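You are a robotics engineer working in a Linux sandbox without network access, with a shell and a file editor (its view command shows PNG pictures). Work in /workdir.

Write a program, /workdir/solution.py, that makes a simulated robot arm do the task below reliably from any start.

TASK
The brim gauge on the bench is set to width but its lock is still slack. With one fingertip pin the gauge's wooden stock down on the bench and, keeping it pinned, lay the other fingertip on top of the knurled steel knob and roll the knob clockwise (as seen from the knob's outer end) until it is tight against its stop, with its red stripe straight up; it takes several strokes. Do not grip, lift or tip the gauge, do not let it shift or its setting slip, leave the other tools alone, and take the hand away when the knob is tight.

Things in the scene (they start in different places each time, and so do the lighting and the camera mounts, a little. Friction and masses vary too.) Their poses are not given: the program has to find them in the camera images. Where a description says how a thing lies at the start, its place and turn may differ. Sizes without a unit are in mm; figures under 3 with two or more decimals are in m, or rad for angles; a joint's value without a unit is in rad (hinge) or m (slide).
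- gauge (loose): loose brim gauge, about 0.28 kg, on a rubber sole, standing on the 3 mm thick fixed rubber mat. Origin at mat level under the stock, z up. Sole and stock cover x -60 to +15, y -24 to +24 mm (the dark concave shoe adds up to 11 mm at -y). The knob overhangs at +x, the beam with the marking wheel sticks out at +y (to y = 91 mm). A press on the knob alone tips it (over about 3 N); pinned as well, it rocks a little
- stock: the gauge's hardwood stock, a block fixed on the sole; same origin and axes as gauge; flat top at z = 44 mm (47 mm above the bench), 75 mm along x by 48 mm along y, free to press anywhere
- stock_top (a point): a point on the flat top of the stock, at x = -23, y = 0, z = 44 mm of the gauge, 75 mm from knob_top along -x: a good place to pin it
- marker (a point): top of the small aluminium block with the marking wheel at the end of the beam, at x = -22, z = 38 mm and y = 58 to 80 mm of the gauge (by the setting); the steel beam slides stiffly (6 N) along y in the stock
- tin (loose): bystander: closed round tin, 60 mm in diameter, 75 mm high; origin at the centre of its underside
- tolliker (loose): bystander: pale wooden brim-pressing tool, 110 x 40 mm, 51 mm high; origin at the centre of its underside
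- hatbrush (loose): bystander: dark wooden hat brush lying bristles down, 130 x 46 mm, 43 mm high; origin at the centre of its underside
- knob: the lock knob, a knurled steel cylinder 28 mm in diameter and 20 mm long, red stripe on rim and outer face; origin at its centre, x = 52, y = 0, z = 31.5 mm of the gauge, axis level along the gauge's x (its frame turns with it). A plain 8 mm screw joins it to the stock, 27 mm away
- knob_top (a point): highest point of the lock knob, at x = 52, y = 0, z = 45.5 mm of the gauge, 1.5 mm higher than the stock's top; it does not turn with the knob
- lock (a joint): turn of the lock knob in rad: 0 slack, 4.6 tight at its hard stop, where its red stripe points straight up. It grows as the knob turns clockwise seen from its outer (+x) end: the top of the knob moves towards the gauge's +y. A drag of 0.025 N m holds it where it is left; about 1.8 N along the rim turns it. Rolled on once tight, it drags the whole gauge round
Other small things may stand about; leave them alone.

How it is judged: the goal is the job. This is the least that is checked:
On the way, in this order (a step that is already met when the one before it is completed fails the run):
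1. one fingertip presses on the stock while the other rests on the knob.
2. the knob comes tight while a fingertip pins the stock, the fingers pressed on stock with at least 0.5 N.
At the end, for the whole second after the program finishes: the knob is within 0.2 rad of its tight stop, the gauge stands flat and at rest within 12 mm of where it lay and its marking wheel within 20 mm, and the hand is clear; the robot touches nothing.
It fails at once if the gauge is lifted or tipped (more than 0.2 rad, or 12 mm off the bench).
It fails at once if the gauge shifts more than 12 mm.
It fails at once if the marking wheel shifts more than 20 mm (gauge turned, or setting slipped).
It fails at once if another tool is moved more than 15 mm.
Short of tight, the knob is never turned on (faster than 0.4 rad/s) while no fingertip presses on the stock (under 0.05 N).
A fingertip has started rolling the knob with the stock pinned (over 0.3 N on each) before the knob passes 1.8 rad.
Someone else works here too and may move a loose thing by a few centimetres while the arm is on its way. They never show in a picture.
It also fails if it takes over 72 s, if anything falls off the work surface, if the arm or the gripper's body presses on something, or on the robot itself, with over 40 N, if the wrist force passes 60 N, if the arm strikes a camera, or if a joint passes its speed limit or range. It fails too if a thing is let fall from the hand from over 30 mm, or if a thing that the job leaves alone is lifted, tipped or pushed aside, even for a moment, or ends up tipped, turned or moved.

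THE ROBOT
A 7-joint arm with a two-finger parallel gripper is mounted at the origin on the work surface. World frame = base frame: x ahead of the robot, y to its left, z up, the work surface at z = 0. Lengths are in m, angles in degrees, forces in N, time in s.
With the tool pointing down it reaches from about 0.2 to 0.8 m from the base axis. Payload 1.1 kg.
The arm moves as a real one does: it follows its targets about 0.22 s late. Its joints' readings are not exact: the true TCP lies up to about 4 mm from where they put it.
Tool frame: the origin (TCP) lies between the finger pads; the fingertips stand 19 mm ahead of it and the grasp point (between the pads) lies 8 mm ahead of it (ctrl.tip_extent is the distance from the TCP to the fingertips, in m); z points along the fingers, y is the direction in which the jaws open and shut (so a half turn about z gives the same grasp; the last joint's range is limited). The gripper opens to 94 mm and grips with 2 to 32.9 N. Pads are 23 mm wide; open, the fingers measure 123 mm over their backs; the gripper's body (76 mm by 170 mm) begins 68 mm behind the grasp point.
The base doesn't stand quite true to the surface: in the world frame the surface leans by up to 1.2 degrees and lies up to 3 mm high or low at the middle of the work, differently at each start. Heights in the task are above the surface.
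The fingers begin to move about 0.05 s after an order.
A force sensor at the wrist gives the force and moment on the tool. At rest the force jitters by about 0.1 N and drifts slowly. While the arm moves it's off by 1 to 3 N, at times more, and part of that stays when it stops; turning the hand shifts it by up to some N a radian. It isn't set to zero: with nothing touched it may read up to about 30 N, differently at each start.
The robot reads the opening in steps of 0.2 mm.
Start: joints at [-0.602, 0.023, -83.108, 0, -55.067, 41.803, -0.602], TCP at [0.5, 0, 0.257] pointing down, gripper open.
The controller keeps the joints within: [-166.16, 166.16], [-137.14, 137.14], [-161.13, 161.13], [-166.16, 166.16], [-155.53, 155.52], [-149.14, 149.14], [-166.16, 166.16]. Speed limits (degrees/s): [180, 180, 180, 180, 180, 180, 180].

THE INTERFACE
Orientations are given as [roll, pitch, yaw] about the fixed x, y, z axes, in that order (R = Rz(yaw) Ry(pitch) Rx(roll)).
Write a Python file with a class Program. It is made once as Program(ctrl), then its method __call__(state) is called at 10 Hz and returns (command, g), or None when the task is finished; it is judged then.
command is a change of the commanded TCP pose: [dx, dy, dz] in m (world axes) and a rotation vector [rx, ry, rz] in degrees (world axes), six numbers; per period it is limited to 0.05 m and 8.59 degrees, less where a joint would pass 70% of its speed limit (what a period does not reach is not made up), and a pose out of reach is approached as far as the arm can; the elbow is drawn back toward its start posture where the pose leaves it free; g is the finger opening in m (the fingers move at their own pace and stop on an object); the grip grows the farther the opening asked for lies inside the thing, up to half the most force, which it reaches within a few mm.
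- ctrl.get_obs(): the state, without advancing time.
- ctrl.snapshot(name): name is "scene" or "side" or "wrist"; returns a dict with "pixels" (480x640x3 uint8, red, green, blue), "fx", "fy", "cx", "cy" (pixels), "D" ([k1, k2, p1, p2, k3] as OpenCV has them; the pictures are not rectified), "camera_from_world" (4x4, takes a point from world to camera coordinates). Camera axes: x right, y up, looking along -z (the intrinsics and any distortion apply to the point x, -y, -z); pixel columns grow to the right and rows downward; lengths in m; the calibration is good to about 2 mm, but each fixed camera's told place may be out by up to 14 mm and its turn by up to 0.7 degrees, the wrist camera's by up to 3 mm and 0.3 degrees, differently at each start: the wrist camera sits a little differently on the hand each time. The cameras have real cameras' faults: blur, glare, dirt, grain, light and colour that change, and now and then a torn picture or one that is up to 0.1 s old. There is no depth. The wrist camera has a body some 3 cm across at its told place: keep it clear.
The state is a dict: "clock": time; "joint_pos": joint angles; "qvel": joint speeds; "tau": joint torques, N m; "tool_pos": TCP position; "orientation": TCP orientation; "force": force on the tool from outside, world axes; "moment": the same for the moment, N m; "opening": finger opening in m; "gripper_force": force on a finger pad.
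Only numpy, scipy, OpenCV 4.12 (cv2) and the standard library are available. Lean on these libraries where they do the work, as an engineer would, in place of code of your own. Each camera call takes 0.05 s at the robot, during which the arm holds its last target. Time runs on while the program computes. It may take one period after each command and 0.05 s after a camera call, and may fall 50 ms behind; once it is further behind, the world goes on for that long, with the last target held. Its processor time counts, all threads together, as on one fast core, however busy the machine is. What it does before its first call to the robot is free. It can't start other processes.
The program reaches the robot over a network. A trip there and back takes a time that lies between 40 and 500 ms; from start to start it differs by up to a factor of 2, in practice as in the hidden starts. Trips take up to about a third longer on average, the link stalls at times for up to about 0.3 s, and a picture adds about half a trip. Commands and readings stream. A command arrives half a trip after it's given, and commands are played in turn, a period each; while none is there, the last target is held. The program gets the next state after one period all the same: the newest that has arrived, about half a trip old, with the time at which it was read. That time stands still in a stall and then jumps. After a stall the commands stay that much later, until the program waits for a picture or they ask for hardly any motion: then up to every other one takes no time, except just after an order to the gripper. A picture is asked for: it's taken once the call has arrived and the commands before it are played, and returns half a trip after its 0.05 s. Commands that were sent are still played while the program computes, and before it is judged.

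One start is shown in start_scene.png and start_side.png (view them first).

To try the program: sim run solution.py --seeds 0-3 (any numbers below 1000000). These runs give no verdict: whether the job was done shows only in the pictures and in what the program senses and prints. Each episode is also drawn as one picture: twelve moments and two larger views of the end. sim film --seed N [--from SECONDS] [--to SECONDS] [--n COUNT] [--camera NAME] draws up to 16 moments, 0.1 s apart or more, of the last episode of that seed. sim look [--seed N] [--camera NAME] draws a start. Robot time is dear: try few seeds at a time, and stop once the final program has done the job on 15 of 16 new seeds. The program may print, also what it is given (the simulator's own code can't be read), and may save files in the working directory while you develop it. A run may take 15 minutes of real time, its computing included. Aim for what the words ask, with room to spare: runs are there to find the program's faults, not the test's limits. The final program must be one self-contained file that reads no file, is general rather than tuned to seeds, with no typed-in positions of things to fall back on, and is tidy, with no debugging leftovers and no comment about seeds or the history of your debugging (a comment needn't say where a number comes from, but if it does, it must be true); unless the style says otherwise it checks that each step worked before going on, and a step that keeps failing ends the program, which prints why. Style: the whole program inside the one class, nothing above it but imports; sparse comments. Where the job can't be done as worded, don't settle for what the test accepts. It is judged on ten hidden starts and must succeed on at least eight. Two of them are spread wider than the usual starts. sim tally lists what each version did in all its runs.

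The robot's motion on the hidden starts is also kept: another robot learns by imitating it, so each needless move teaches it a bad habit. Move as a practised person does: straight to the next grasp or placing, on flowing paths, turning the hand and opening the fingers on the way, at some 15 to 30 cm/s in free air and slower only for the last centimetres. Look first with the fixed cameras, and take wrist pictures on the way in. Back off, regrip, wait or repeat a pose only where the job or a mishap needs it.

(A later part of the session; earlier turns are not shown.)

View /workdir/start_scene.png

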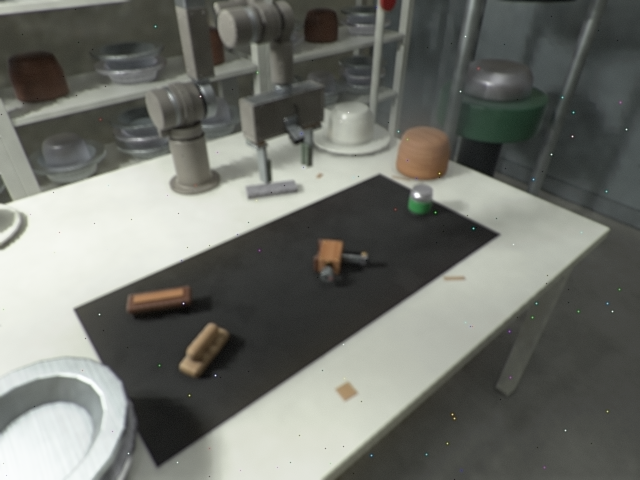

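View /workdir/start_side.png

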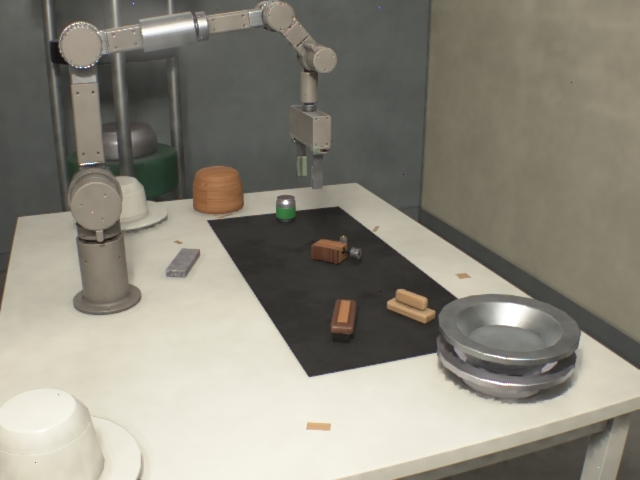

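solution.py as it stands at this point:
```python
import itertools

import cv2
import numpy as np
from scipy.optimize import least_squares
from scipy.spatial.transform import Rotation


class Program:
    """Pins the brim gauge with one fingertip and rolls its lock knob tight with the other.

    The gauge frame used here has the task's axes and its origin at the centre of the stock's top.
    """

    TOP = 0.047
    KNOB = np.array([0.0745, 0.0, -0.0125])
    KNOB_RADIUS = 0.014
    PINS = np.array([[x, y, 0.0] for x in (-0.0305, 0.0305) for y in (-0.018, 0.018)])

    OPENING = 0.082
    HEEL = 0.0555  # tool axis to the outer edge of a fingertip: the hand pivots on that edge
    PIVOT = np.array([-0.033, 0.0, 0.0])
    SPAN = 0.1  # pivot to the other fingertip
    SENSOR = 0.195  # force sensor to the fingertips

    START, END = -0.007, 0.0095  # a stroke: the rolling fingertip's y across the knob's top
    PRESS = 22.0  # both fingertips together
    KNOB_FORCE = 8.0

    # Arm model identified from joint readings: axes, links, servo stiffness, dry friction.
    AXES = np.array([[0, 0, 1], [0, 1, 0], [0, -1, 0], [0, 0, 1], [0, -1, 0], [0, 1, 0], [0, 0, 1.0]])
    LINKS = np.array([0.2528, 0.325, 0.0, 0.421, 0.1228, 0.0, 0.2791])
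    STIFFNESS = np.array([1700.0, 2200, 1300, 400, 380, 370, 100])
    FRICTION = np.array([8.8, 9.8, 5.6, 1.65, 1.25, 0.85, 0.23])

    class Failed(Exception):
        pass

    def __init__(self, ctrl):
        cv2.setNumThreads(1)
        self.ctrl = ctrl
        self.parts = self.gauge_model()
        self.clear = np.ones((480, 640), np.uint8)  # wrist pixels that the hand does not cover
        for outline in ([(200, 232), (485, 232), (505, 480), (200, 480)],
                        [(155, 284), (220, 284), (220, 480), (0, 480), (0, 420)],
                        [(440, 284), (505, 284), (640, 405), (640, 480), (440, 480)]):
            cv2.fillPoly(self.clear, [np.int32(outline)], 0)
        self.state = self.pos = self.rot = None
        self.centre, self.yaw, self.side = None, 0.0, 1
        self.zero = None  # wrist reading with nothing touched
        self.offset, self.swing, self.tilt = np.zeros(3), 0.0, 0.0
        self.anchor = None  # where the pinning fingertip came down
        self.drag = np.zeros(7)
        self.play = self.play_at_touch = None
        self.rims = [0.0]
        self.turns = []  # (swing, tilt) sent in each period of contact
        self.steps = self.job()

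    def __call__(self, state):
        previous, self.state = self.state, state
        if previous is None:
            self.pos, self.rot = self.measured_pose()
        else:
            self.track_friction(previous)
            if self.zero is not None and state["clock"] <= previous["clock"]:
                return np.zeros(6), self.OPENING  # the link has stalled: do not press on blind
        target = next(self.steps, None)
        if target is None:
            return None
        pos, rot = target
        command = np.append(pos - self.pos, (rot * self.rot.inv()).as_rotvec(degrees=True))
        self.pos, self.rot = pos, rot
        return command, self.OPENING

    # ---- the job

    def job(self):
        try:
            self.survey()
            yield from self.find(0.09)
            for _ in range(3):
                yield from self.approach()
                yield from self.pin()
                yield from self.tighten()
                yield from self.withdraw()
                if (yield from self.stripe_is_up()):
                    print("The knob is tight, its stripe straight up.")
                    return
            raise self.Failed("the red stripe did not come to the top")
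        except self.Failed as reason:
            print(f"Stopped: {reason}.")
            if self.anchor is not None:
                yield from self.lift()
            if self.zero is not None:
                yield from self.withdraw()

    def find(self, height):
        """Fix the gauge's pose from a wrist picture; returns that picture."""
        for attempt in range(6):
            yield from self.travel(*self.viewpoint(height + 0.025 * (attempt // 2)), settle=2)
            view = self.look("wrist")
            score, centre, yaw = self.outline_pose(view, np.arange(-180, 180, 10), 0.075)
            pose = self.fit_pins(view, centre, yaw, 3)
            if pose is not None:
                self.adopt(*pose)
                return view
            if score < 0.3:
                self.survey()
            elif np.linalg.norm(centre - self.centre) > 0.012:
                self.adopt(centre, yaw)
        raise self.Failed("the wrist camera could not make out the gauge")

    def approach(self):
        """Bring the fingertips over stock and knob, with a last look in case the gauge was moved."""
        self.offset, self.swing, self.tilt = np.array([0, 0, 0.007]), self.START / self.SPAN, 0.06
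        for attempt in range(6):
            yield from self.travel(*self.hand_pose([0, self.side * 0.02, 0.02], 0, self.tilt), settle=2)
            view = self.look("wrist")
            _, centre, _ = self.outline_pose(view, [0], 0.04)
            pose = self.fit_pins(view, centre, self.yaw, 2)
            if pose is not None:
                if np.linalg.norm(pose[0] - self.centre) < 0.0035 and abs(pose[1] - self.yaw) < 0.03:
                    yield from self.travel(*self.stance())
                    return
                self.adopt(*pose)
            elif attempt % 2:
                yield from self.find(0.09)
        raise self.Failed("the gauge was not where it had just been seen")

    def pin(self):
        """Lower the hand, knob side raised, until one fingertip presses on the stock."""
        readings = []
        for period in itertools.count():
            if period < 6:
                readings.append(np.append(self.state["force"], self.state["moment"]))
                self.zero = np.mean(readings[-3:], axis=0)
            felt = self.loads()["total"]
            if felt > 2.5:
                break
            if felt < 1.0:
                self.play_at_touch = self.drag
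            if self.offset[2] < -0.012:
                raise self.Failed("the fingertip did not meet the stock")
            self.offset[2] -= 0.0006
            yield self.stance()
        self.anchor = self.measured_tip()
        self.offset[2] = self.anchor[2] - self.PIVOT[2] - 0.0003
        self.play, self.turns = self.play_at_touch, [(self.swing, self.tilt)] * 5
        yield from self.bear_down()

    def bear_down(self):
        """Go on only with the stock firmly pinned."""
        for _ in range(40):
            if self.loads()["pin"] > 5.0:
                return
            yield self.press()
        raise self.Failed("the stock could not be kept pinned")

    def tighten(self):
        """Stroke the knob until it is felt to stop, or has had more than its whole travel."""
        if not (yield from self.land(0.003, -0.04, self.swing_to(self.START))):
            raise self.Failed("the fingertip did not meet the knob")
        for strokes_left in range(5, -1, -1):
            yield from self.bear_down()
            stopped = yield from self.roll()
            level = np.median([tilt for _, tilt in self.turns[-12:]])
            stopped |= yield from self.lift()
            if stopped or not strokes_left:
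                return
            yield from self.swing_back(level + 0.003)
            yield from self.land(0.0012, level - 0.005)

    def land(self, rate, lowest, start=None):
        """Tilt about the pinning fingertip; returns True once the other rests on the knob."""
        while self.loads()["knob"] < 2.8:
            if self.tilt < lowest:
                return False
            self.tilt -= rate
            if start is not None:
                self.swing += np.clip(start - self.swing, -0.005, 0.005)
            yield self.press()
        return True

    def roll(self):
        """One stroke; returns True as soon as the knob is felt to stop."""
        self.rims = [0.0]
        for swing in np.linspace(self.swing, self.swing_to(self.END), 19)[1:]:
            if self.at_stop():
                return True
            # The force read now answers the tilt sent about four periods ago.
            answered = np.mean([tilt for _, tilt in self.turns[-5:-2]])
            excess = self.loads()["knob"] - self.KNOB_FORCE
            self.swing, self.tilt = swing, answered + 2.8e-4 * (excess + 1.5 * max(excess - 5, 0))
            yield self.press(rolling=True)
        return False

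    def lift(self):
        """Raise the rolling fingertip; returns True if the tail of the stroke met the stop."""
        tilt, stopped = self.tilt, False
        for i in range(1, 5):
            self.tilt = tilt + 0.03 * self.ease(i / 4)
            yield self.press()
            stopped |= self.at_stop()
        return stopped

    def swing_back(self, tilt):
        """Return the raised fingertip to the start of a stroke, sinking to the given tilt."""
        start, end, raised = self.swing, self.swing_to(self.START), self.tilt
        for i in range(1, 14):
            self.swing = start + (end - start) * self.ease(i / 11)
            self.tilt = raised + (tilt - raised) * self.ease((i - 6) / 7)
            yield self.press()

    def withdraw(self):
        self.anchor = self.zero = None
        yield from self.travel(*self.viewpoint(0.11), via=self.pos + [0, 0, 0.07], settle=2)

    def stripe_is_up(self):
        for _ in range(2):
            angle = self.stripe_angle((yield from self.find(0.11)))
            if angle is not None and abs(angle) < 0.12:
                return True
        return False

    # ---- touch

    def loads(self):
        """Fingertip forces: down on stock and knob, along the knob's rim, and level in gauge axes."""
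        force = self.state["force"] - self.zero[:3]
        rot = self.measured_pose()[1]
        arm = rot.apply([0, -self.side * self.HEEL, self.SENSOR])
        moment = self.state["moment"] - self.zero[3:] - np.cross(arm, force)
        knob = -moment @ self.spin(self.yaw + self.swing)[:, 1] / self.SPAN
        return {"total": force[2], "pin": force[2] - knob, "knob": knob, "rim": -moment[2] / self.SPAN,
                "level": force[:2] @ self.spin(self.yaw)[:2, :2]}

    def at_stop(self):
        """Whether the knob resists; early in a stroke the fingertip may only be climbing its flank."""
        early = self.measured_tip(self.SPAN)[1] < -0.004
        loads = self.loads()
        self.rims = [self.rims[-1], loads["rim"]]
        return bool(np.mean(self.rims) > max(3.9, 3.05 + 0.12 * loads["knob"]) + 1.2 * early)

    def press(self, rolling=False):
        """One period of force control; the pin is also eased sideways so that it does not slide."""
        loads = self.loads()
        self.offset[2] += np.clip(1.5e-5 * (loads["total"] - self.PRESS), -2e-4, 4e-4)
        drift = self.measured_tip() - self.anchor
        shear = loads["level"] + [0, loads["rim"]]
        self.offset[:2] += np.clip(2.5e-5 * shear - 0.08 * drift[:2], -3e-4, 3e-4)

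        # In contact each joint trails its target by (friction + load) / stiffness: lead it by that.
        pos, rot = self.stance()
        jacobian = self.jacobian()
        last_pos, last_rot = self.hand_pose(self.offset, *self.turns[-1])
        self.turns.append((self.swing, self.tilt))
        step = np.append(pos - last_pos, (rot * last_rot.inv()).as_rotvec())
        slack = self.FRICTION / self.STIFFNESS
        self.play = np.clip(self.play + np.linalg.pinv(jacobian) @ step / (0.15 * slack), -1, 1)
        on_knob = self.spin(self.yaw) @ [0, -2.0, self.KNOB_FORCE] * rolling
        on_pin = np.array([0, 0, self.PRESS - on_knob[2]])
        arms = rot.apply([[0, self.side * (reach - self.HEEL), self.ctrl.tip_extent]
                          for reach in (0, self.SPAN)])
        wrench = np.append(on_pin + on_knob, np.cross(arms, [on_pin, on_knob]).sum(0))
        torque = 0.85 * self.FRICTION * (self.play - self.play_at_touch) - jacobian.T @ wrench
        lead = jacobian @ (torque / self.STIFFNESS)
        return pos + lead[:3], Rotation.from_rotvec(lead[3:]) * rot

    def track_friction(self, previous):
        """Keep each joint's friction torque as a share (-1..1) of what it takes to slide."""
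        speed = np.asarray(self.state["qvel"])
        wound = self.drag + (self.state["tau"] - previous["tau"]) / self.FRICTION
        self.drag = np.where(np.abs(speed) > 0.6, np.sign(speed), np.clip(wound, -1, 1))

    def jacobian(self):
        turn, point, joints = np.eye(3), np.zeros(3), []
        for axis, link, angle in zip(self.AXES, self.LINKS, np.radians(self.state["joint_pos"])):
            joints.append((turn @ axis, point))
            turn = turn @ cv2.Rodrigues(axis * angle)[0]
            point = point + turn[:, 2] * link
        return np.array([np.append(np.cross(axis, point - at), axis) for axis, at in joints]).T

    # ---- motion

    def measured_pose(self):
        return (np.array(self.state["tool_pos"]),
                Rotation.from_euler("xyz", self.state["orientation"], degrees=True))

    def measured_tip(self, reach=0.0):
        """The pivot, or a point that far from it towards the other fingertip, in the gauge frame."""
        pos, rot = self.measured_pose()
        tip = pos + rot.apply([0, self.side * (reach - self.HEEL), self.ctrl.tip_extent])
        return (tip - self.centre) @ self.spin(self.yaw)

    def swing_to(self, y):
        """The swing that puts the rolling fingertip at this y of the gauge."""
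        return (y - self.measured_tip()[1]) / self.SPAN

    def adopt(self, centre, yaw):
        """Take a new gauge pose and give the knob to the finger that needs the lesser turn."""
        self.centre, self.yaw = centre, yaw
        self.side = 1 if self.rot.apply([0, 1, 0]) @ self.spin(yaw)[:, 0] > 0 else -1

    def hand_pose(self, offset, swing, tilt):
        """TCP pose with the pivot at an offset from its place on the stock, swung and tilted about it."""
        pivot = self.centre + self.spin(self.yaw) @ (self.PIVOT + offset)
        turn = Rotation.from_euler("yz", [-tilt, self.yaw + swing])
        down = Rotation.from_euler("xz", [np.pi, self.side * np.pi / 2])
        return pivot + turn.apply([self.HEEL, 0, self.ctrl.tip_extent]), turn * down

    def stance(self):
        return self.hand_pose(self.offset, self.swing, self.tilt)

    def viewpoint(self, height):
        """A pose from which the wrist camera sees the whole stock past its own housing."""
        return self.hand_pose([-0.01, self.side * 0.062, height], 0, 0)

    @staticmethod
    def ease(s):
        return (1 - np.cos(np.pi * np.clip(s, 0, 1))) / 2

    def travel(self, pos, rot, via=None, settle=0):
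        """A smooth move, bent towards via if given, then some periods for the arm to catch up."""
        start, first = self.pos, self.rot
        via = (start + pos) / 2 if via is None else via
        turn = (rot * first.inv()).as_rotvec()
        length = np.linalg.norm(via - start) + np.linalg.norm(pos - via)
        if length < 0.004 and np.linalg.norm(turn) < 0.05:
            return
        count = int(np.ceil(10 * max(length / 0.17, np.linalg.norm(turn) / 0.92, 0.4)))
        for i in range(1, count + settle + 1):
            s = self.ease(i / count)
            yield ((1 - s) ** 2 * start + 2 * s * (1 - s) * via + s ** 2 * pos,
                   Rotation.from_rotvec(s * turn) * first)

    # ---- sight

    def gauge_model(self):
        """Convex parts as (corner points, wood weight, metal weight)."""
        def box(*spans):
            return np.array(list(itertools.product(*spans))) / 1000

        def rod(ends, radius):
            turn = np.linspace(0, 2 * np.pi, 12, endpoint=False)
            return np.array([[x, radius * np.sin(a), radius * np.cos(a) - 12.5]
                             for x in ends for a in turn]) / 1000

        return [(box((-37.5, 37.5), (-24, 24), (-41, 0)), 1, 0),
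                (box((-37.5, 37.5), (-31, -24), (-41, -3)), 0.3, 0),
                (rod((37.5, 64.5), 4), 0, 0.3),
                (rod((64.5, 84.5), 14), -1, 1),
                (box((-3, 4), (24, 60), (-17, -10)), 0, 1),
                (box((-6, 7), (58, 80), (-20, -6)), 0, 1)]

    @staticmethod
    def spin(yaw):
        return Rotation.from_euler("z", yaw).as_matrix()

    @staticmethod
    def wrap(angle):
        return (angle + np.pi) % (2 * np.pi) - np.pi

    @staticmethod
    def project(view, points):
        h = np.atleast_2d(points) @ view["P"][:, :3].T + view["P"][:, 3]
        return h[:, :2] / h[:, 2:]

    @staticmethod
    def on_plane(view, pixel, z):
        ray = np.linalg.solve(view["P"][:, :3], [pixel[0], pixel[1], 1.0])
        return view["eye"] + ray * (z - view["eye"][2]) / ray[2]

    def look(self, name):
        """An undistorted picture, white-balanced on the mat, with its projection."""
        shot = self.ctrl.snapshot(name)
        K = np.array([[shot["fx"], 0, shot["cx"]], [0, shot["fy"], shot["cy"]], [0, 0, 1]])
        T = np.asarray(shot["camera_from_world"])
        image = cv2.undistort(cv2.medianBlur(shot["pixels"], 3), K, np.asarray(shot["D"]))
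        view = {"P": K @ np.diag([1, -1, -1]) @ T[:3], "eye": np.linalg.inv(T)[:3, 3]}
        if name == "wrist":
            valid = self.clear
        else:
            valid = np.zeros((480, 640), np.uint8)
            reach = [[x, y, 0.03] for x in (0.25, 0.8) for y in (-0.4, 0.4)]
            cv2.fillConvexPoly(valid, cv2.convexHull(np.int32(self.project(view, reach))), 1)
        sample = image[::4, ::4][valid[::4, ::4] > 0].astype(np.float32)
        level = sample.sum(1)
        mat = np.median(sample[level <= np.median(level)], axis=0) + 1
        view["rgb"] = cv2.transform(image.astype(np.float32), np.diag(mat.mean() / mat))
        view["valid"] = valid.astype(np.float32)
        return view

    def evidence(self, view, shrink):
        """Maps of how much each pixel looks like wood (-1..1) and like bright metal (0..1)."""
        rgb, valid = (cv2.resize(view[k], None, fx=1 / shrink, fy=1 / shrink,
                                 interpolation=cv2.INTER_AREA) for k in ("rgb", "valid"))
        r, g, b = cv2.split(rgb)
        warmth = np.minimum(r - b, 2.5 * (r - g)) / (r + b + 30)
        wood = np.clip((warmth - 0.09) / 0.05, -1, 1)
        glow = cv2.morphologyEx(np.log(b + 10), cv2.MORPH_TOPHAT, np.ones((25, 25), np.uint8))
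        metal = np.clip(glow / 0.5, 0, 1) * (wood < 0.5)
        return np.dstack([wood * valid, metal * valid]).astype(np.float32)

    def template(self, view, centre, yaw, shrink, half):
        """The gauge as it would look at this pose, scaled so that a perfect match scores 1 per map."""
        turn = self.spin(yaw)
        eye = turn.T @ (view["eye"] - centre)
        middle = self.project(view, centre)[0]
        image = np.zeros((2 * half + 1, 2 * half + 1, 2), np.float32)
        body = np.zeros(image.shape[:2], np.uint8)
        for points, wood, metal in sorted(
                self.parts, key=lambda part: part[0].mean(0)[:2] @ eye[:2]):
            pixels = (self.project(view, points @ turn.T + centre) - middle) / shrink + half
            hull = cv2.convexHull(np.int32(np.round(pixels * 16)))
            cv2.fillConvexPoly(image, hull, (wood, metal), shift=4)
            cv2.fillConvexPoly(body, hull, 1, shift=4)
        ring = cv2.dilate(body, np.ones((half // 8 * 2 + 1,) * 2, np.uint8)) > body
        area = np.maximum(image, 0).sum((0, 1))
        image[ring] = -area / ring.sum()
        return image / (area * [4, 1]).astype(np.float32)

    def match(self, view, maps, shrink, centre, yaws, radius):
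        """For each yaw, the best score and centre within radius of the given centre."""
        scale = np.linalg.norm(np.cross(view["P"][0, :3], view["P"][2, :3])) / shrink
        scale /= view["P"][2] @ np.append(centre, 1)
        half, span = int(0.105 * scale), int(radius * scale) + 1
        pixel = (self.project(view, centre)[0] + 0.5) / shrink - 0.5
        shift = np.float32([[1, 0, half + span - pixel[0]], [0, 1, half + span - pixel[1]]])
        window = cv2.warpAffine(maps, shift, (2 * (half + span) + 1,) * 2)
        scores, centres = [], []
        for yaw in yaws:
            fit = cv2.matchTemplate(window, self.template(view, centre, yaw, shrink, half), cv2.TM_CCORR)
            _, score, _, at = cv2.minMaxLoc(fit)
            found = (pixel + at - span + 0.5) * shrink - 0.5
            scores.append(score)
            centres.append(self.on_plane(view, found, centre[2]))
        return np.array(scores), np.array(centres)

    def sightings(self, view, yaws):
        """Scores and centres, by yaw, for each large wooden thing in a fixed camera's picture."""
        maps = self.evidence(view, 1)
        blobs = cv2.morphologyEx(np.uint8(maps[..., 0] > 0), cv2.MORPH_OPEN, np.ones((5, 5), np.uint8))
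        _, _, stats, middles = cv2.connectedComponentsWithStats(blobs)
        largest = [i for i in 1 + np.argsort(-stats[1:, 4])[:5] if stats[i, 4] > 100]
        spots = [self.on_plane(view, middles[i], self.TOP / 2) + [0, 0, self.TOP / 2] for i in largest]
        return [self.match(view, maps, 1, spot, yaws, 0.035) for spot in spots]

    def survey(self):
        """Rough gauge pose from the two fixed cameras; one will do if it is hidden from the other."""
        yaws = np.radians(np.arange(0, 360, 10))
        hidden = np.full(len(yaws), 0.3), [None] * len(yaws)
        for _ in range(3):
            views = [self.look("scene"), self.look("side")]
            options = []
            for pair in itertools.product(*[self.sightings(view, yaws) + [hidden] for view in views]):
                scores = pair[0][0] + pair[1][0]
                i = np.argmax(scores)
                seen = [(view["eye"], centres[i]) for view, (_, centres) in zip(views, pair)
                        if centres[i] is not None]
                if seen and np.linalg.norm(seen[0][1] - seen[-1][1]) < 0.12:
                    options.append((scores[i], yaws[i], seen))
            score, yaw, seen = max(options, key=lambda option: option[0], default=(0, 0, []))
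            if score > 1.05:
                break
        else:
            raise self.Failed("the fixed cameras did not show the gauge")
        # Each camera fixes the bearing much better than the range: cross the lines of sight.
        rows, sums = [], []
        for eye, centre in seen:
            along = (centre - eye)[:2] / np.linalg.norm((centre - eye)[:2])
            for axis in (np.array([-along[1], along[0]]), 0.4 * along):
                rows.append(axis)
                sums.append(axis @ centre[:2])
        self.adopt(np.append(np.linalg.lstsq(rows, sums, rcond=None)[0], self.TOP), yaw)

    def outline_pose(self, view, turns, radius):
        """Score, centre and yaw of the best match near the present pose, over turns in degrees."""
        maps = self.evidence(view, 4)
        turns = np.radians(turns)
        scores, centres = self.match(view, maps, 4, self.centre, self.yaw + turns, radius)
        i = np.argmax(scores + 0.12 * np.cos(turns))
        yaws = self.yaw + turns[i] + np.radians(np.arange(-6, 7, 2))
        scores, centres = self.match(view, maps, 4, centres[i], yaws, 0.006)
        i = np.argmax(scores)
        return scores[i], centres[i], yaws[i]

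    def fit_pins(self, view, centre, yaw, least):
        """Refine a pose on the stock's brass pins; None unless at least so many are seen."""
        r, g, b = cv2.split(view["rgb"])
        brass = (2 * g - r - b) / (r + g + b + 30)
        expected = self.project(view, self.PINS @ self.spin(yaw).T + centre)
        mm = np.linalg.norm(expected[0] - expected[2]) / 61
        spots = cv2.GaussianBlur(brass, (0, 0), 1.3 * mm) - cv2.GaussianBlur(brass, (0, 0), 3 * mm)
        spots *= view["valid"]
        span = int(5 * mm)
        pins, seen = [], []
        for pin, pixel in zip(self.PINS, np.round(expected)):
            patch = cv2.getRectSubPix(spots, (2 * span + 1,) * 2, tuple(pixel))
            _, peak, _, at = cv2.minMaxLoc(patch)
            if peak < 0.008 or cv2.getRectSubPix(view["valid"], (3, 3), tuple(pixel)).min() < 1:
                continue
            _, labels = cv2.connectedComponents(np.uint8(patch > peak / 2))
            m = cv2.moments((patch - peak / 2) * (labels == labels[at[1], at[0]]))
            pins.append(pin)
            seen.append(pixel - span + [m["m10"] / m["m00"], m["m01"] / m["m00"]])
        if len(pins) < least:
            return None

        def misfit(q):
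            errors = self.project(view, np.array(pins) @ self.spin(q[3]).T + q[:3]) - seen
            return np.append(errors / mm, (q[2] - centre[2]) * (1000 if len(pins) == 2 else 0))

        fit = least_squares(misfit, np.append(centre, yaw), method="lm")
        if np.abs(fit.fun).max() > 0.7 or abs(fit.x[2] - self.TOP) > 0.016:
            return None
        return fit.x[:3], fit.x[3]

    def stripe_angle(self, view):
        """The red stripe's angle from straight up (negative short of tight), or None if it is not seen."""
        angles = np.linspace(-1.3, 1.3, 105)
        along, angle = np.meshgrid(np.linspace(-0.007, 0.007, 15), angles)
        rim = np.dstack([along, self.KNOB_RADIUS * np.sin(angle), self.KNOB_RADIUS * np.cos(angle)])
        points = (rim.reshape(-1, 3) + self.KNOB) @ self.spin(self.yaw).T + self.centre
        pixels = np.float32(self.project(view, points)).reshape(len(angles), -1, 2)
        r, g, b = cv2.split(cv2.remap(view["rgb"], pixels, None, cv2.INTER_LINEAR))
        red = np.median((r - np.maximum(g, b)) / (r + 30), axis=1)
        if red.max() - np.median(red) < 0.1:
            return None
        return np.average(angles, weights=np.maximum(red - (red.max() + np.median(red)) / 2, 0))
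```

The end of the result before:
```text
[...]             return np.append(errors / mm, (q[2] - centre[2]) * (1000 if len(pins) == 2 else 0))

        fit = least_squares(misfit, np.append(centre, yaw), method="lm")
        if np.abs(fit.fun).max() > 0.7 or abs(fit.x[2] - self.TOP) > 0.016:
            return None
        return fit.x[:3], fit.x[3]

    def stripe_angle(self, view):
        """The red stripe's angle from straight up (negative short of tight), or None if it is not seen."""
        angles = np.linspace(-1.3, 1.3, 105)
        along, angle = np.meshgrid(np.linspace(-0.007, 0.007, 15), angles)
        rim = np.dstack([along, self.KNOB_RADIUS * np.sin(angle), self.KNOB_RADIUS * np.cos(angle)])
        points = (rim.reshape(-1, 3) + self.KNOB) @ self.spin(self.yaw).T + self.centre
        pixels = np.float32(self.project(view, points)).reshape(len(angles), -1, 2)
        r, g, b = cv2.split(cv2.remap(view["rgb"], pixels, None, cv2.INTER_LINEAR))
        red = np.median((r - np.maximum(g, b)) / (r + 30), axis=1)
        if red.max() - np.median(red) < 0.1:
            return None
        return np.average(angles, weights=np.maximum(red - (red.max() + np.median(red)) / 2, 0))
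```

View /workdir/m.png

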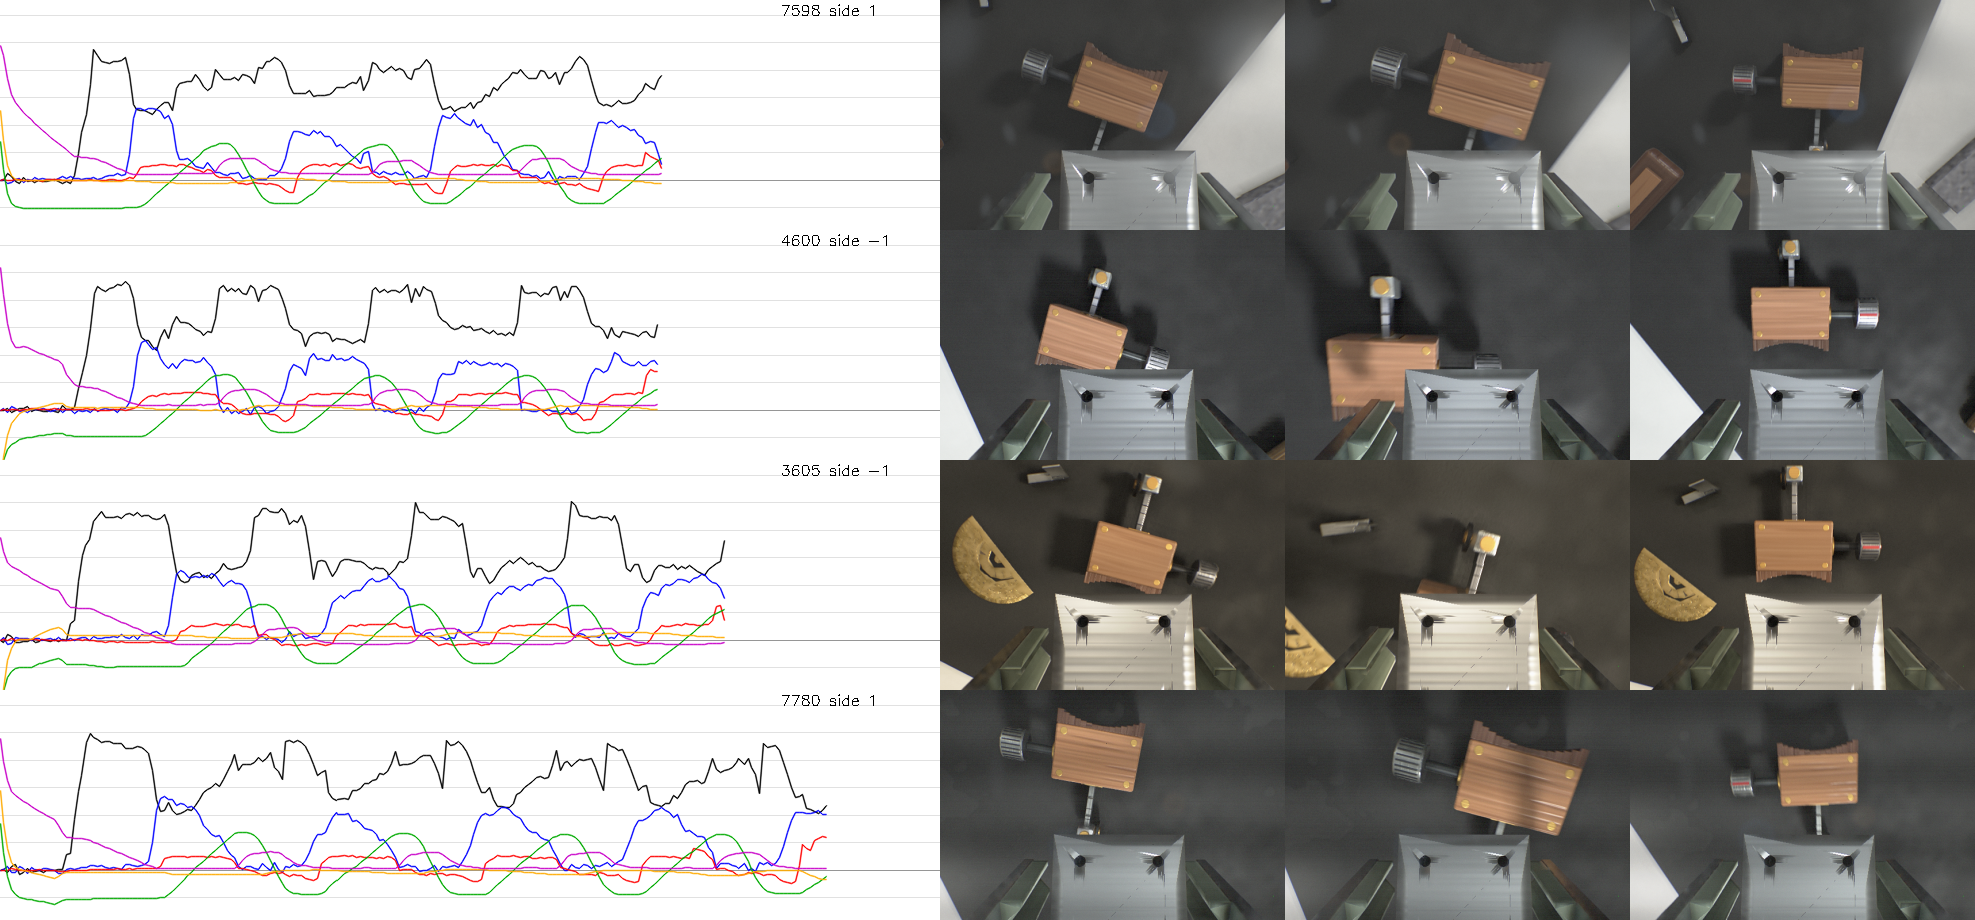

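```bash
cd /workdir; python3 - <<'E'
s=open('solution.py').read()
def between(a,b,new):
    global s
    i=s.index(a);j=s.index(b,i);s=s[:i]+new+s[j:]
def rep(a,b):
    global s
    assert a in s,a
    s=s.replace(a,b)
between('    @staticmethod\n    def wrap','    @staticmethod\n    def project','')
between('            yield from self.travel(*self.hand_pose([0, self.side * 0.02','            elif attempt % 2','''            hover = self.hand_pose([0, self.side * 0.02, 0.02], 0, self.tilt)
            yield from self.travel(*hover, settle=4 if attempt else 2)
            view = self.look("wrist")
            _, centre, _ = self.outline_pose(view, [0], 0.04)
            pose = self.fit_pins(view, centre, self.yaw, 2)
            if pose is not None:
                moved = np.linalg.norm(pose[0] - self.centre) > 0.0035 or abs(pose[1] - self.yaw) > 0.03
                if moved or attempt:
                    self.adopt(*pose)
                if not moved:
                    yield from self.travel(*self.stance())
                    return
''')
between('            for _ in range(3):\n                yield from self.approach','            raise self.Failed("the red','''            lay = None
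            for _ in range(3):
                yield from self.approach()
                lay = lay or (self.centre, self.yaw)
                yield from self.pin()
                yield from self.tighten()
                yield from self.withdraw()
                stripe = yield from self.check_stripe()
                if stripe is not None:
                    print(f"Knob tight: stripe {stripe:+.2f} rad from straight up; the gauge moved "
                          f"{1000 * np.linalg.norm((self.centre - lay[0])[:2]):.1f} mm "
                          f"and turned {self.yaw - lay[1]:+.3f} rad.")
                    return
                print("The stripe is not on top yet.")
''')
between('    def stripe_is_up','    # ---- touch','''    def check_stripe(self):
        """The stripe's angle if it is seen on top of the knob, else None."""
        for _ in range(2):
            angle = self.stripe_angle((yield from self.find(0.11)))
            if angle is not None and abs(angle) < 0.12:
                return angle
        return None

''')
rep('''        self.play = self.play_at_touch = None
''','''        self.play = self.play_at_touch = None  # friction share per joint: expected now, and at touchdown
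''')
open('solution.py','w').write(s)
E
sim run solution.py --seeds 100-107 | grep -v -e printed
```

```text
seed 100: ran (20.47 s, 0.67 s of it while the program computed)
  peaks (forces smoothed over 0.04 s; joint_speed as a share of its limit): {'wrist_N': 26.45, 'joint_speed': 0.45}
    Knob tight: stripe +0.03 rad from straight up; the gauge moved 0.1 mm and turned -0.003 rad.
seed 101: ran (24.12 s, 0.55 s of it while the program computed)
  peaks (forces smoothed over 0.04 s; joint_speed as a share of its limit): {'wrist_N': 25.63, 'joint_speed': 0.38}
    Knob tight: stripe +0.01 rad from straight up; the gauge moved 0.1 mm and turned +0.014 rad.
seed 102: ran (23.66 s, 0.54 s of it while the program computed)
  peaks (forces smoothed over 0.04 s; joint_speed as a share of its limit): {'wrist_N': 24.79, 'joint_speed': 0.47}
    Knob tight: stripe +0.03 rad from straight up; the gauge moved 0.3 mm and turned +0.021 rad.
seed 103: ran (10.29 s, 0.88 s of it while the program computed)
  peaks (forces smoothed over 0.04 s; joint_speed as a share of its limit): {'wrist_N': 1.22, 'joint_speed': 0.53}
    Stopped: the gauge was not where it had just been seen.
seed 104: ran (22.97 s, 0.53 s of it while the program computed)
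  peaks (forces smoothed over 0.04 s; joint_speed as a share of its limit): {'wrist_N': 25.57, 'joint_speed': 0.32}
    Knob tight: stripe -0.01 rad from straight up; the gauge moved 0.4 mm and turned +0.000 rad.
seed 105: ran (23.47 s, 0.55 s of it while the program computed)
  peaks (forces smoothed over 0.04 s; joint_speed as a share of its limit): {'wrist_N': 30.52, 'joint_speed': 0.26}
    Knob tight: stripe -0.03 rad from straight up; the gauge moved 0.1 mm and turned +0.011 rad.
seed 106: ran (23.18 s, 0.63 s of it while the program computed)
  peaks (forces smoothed over 0.04 s; joint_speed as a share of its limit): {'wrist_N': 25.92, 'joint_speed': 0.46}
    Knob tight: stripe -0.01 rad from straight up; the gauge moved 0.3 mm and turned +0.001 rad.
seed 107: ran (23.19 s, 0.54 s of it while the program computed)
  peaks (forces smoothed over 0.04 s; joint_speed as a share of its limit): {'wrist_N': 24.87, 'joint_speed': 0.42}
    Knob tight: stripe +0.02 rad from straight up; the gauge moved 0.1 mm and turned -0.003 rad.
seed 100 drawn, picture: /workdir/pics/film_45_100.png
seed 101 drawn, picture: /workdir/pics/film_45_101.png
seed 102 drawn, picture: /workdir/pics/film_45_102.png
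seed 103 drawn, picture: /workdir/pics/film_45_103.png
seed 104 drawn, picture: /workdir/pics/film_45_104.png
seed 105 drawn, picture: /workdir/pics/film_45_105.png
seed 106 drawn, picture: /workdir/pics/film_45_106.png
seed 107 drawn, picture: /workdir/pics/film_45_107.png
8 run
```

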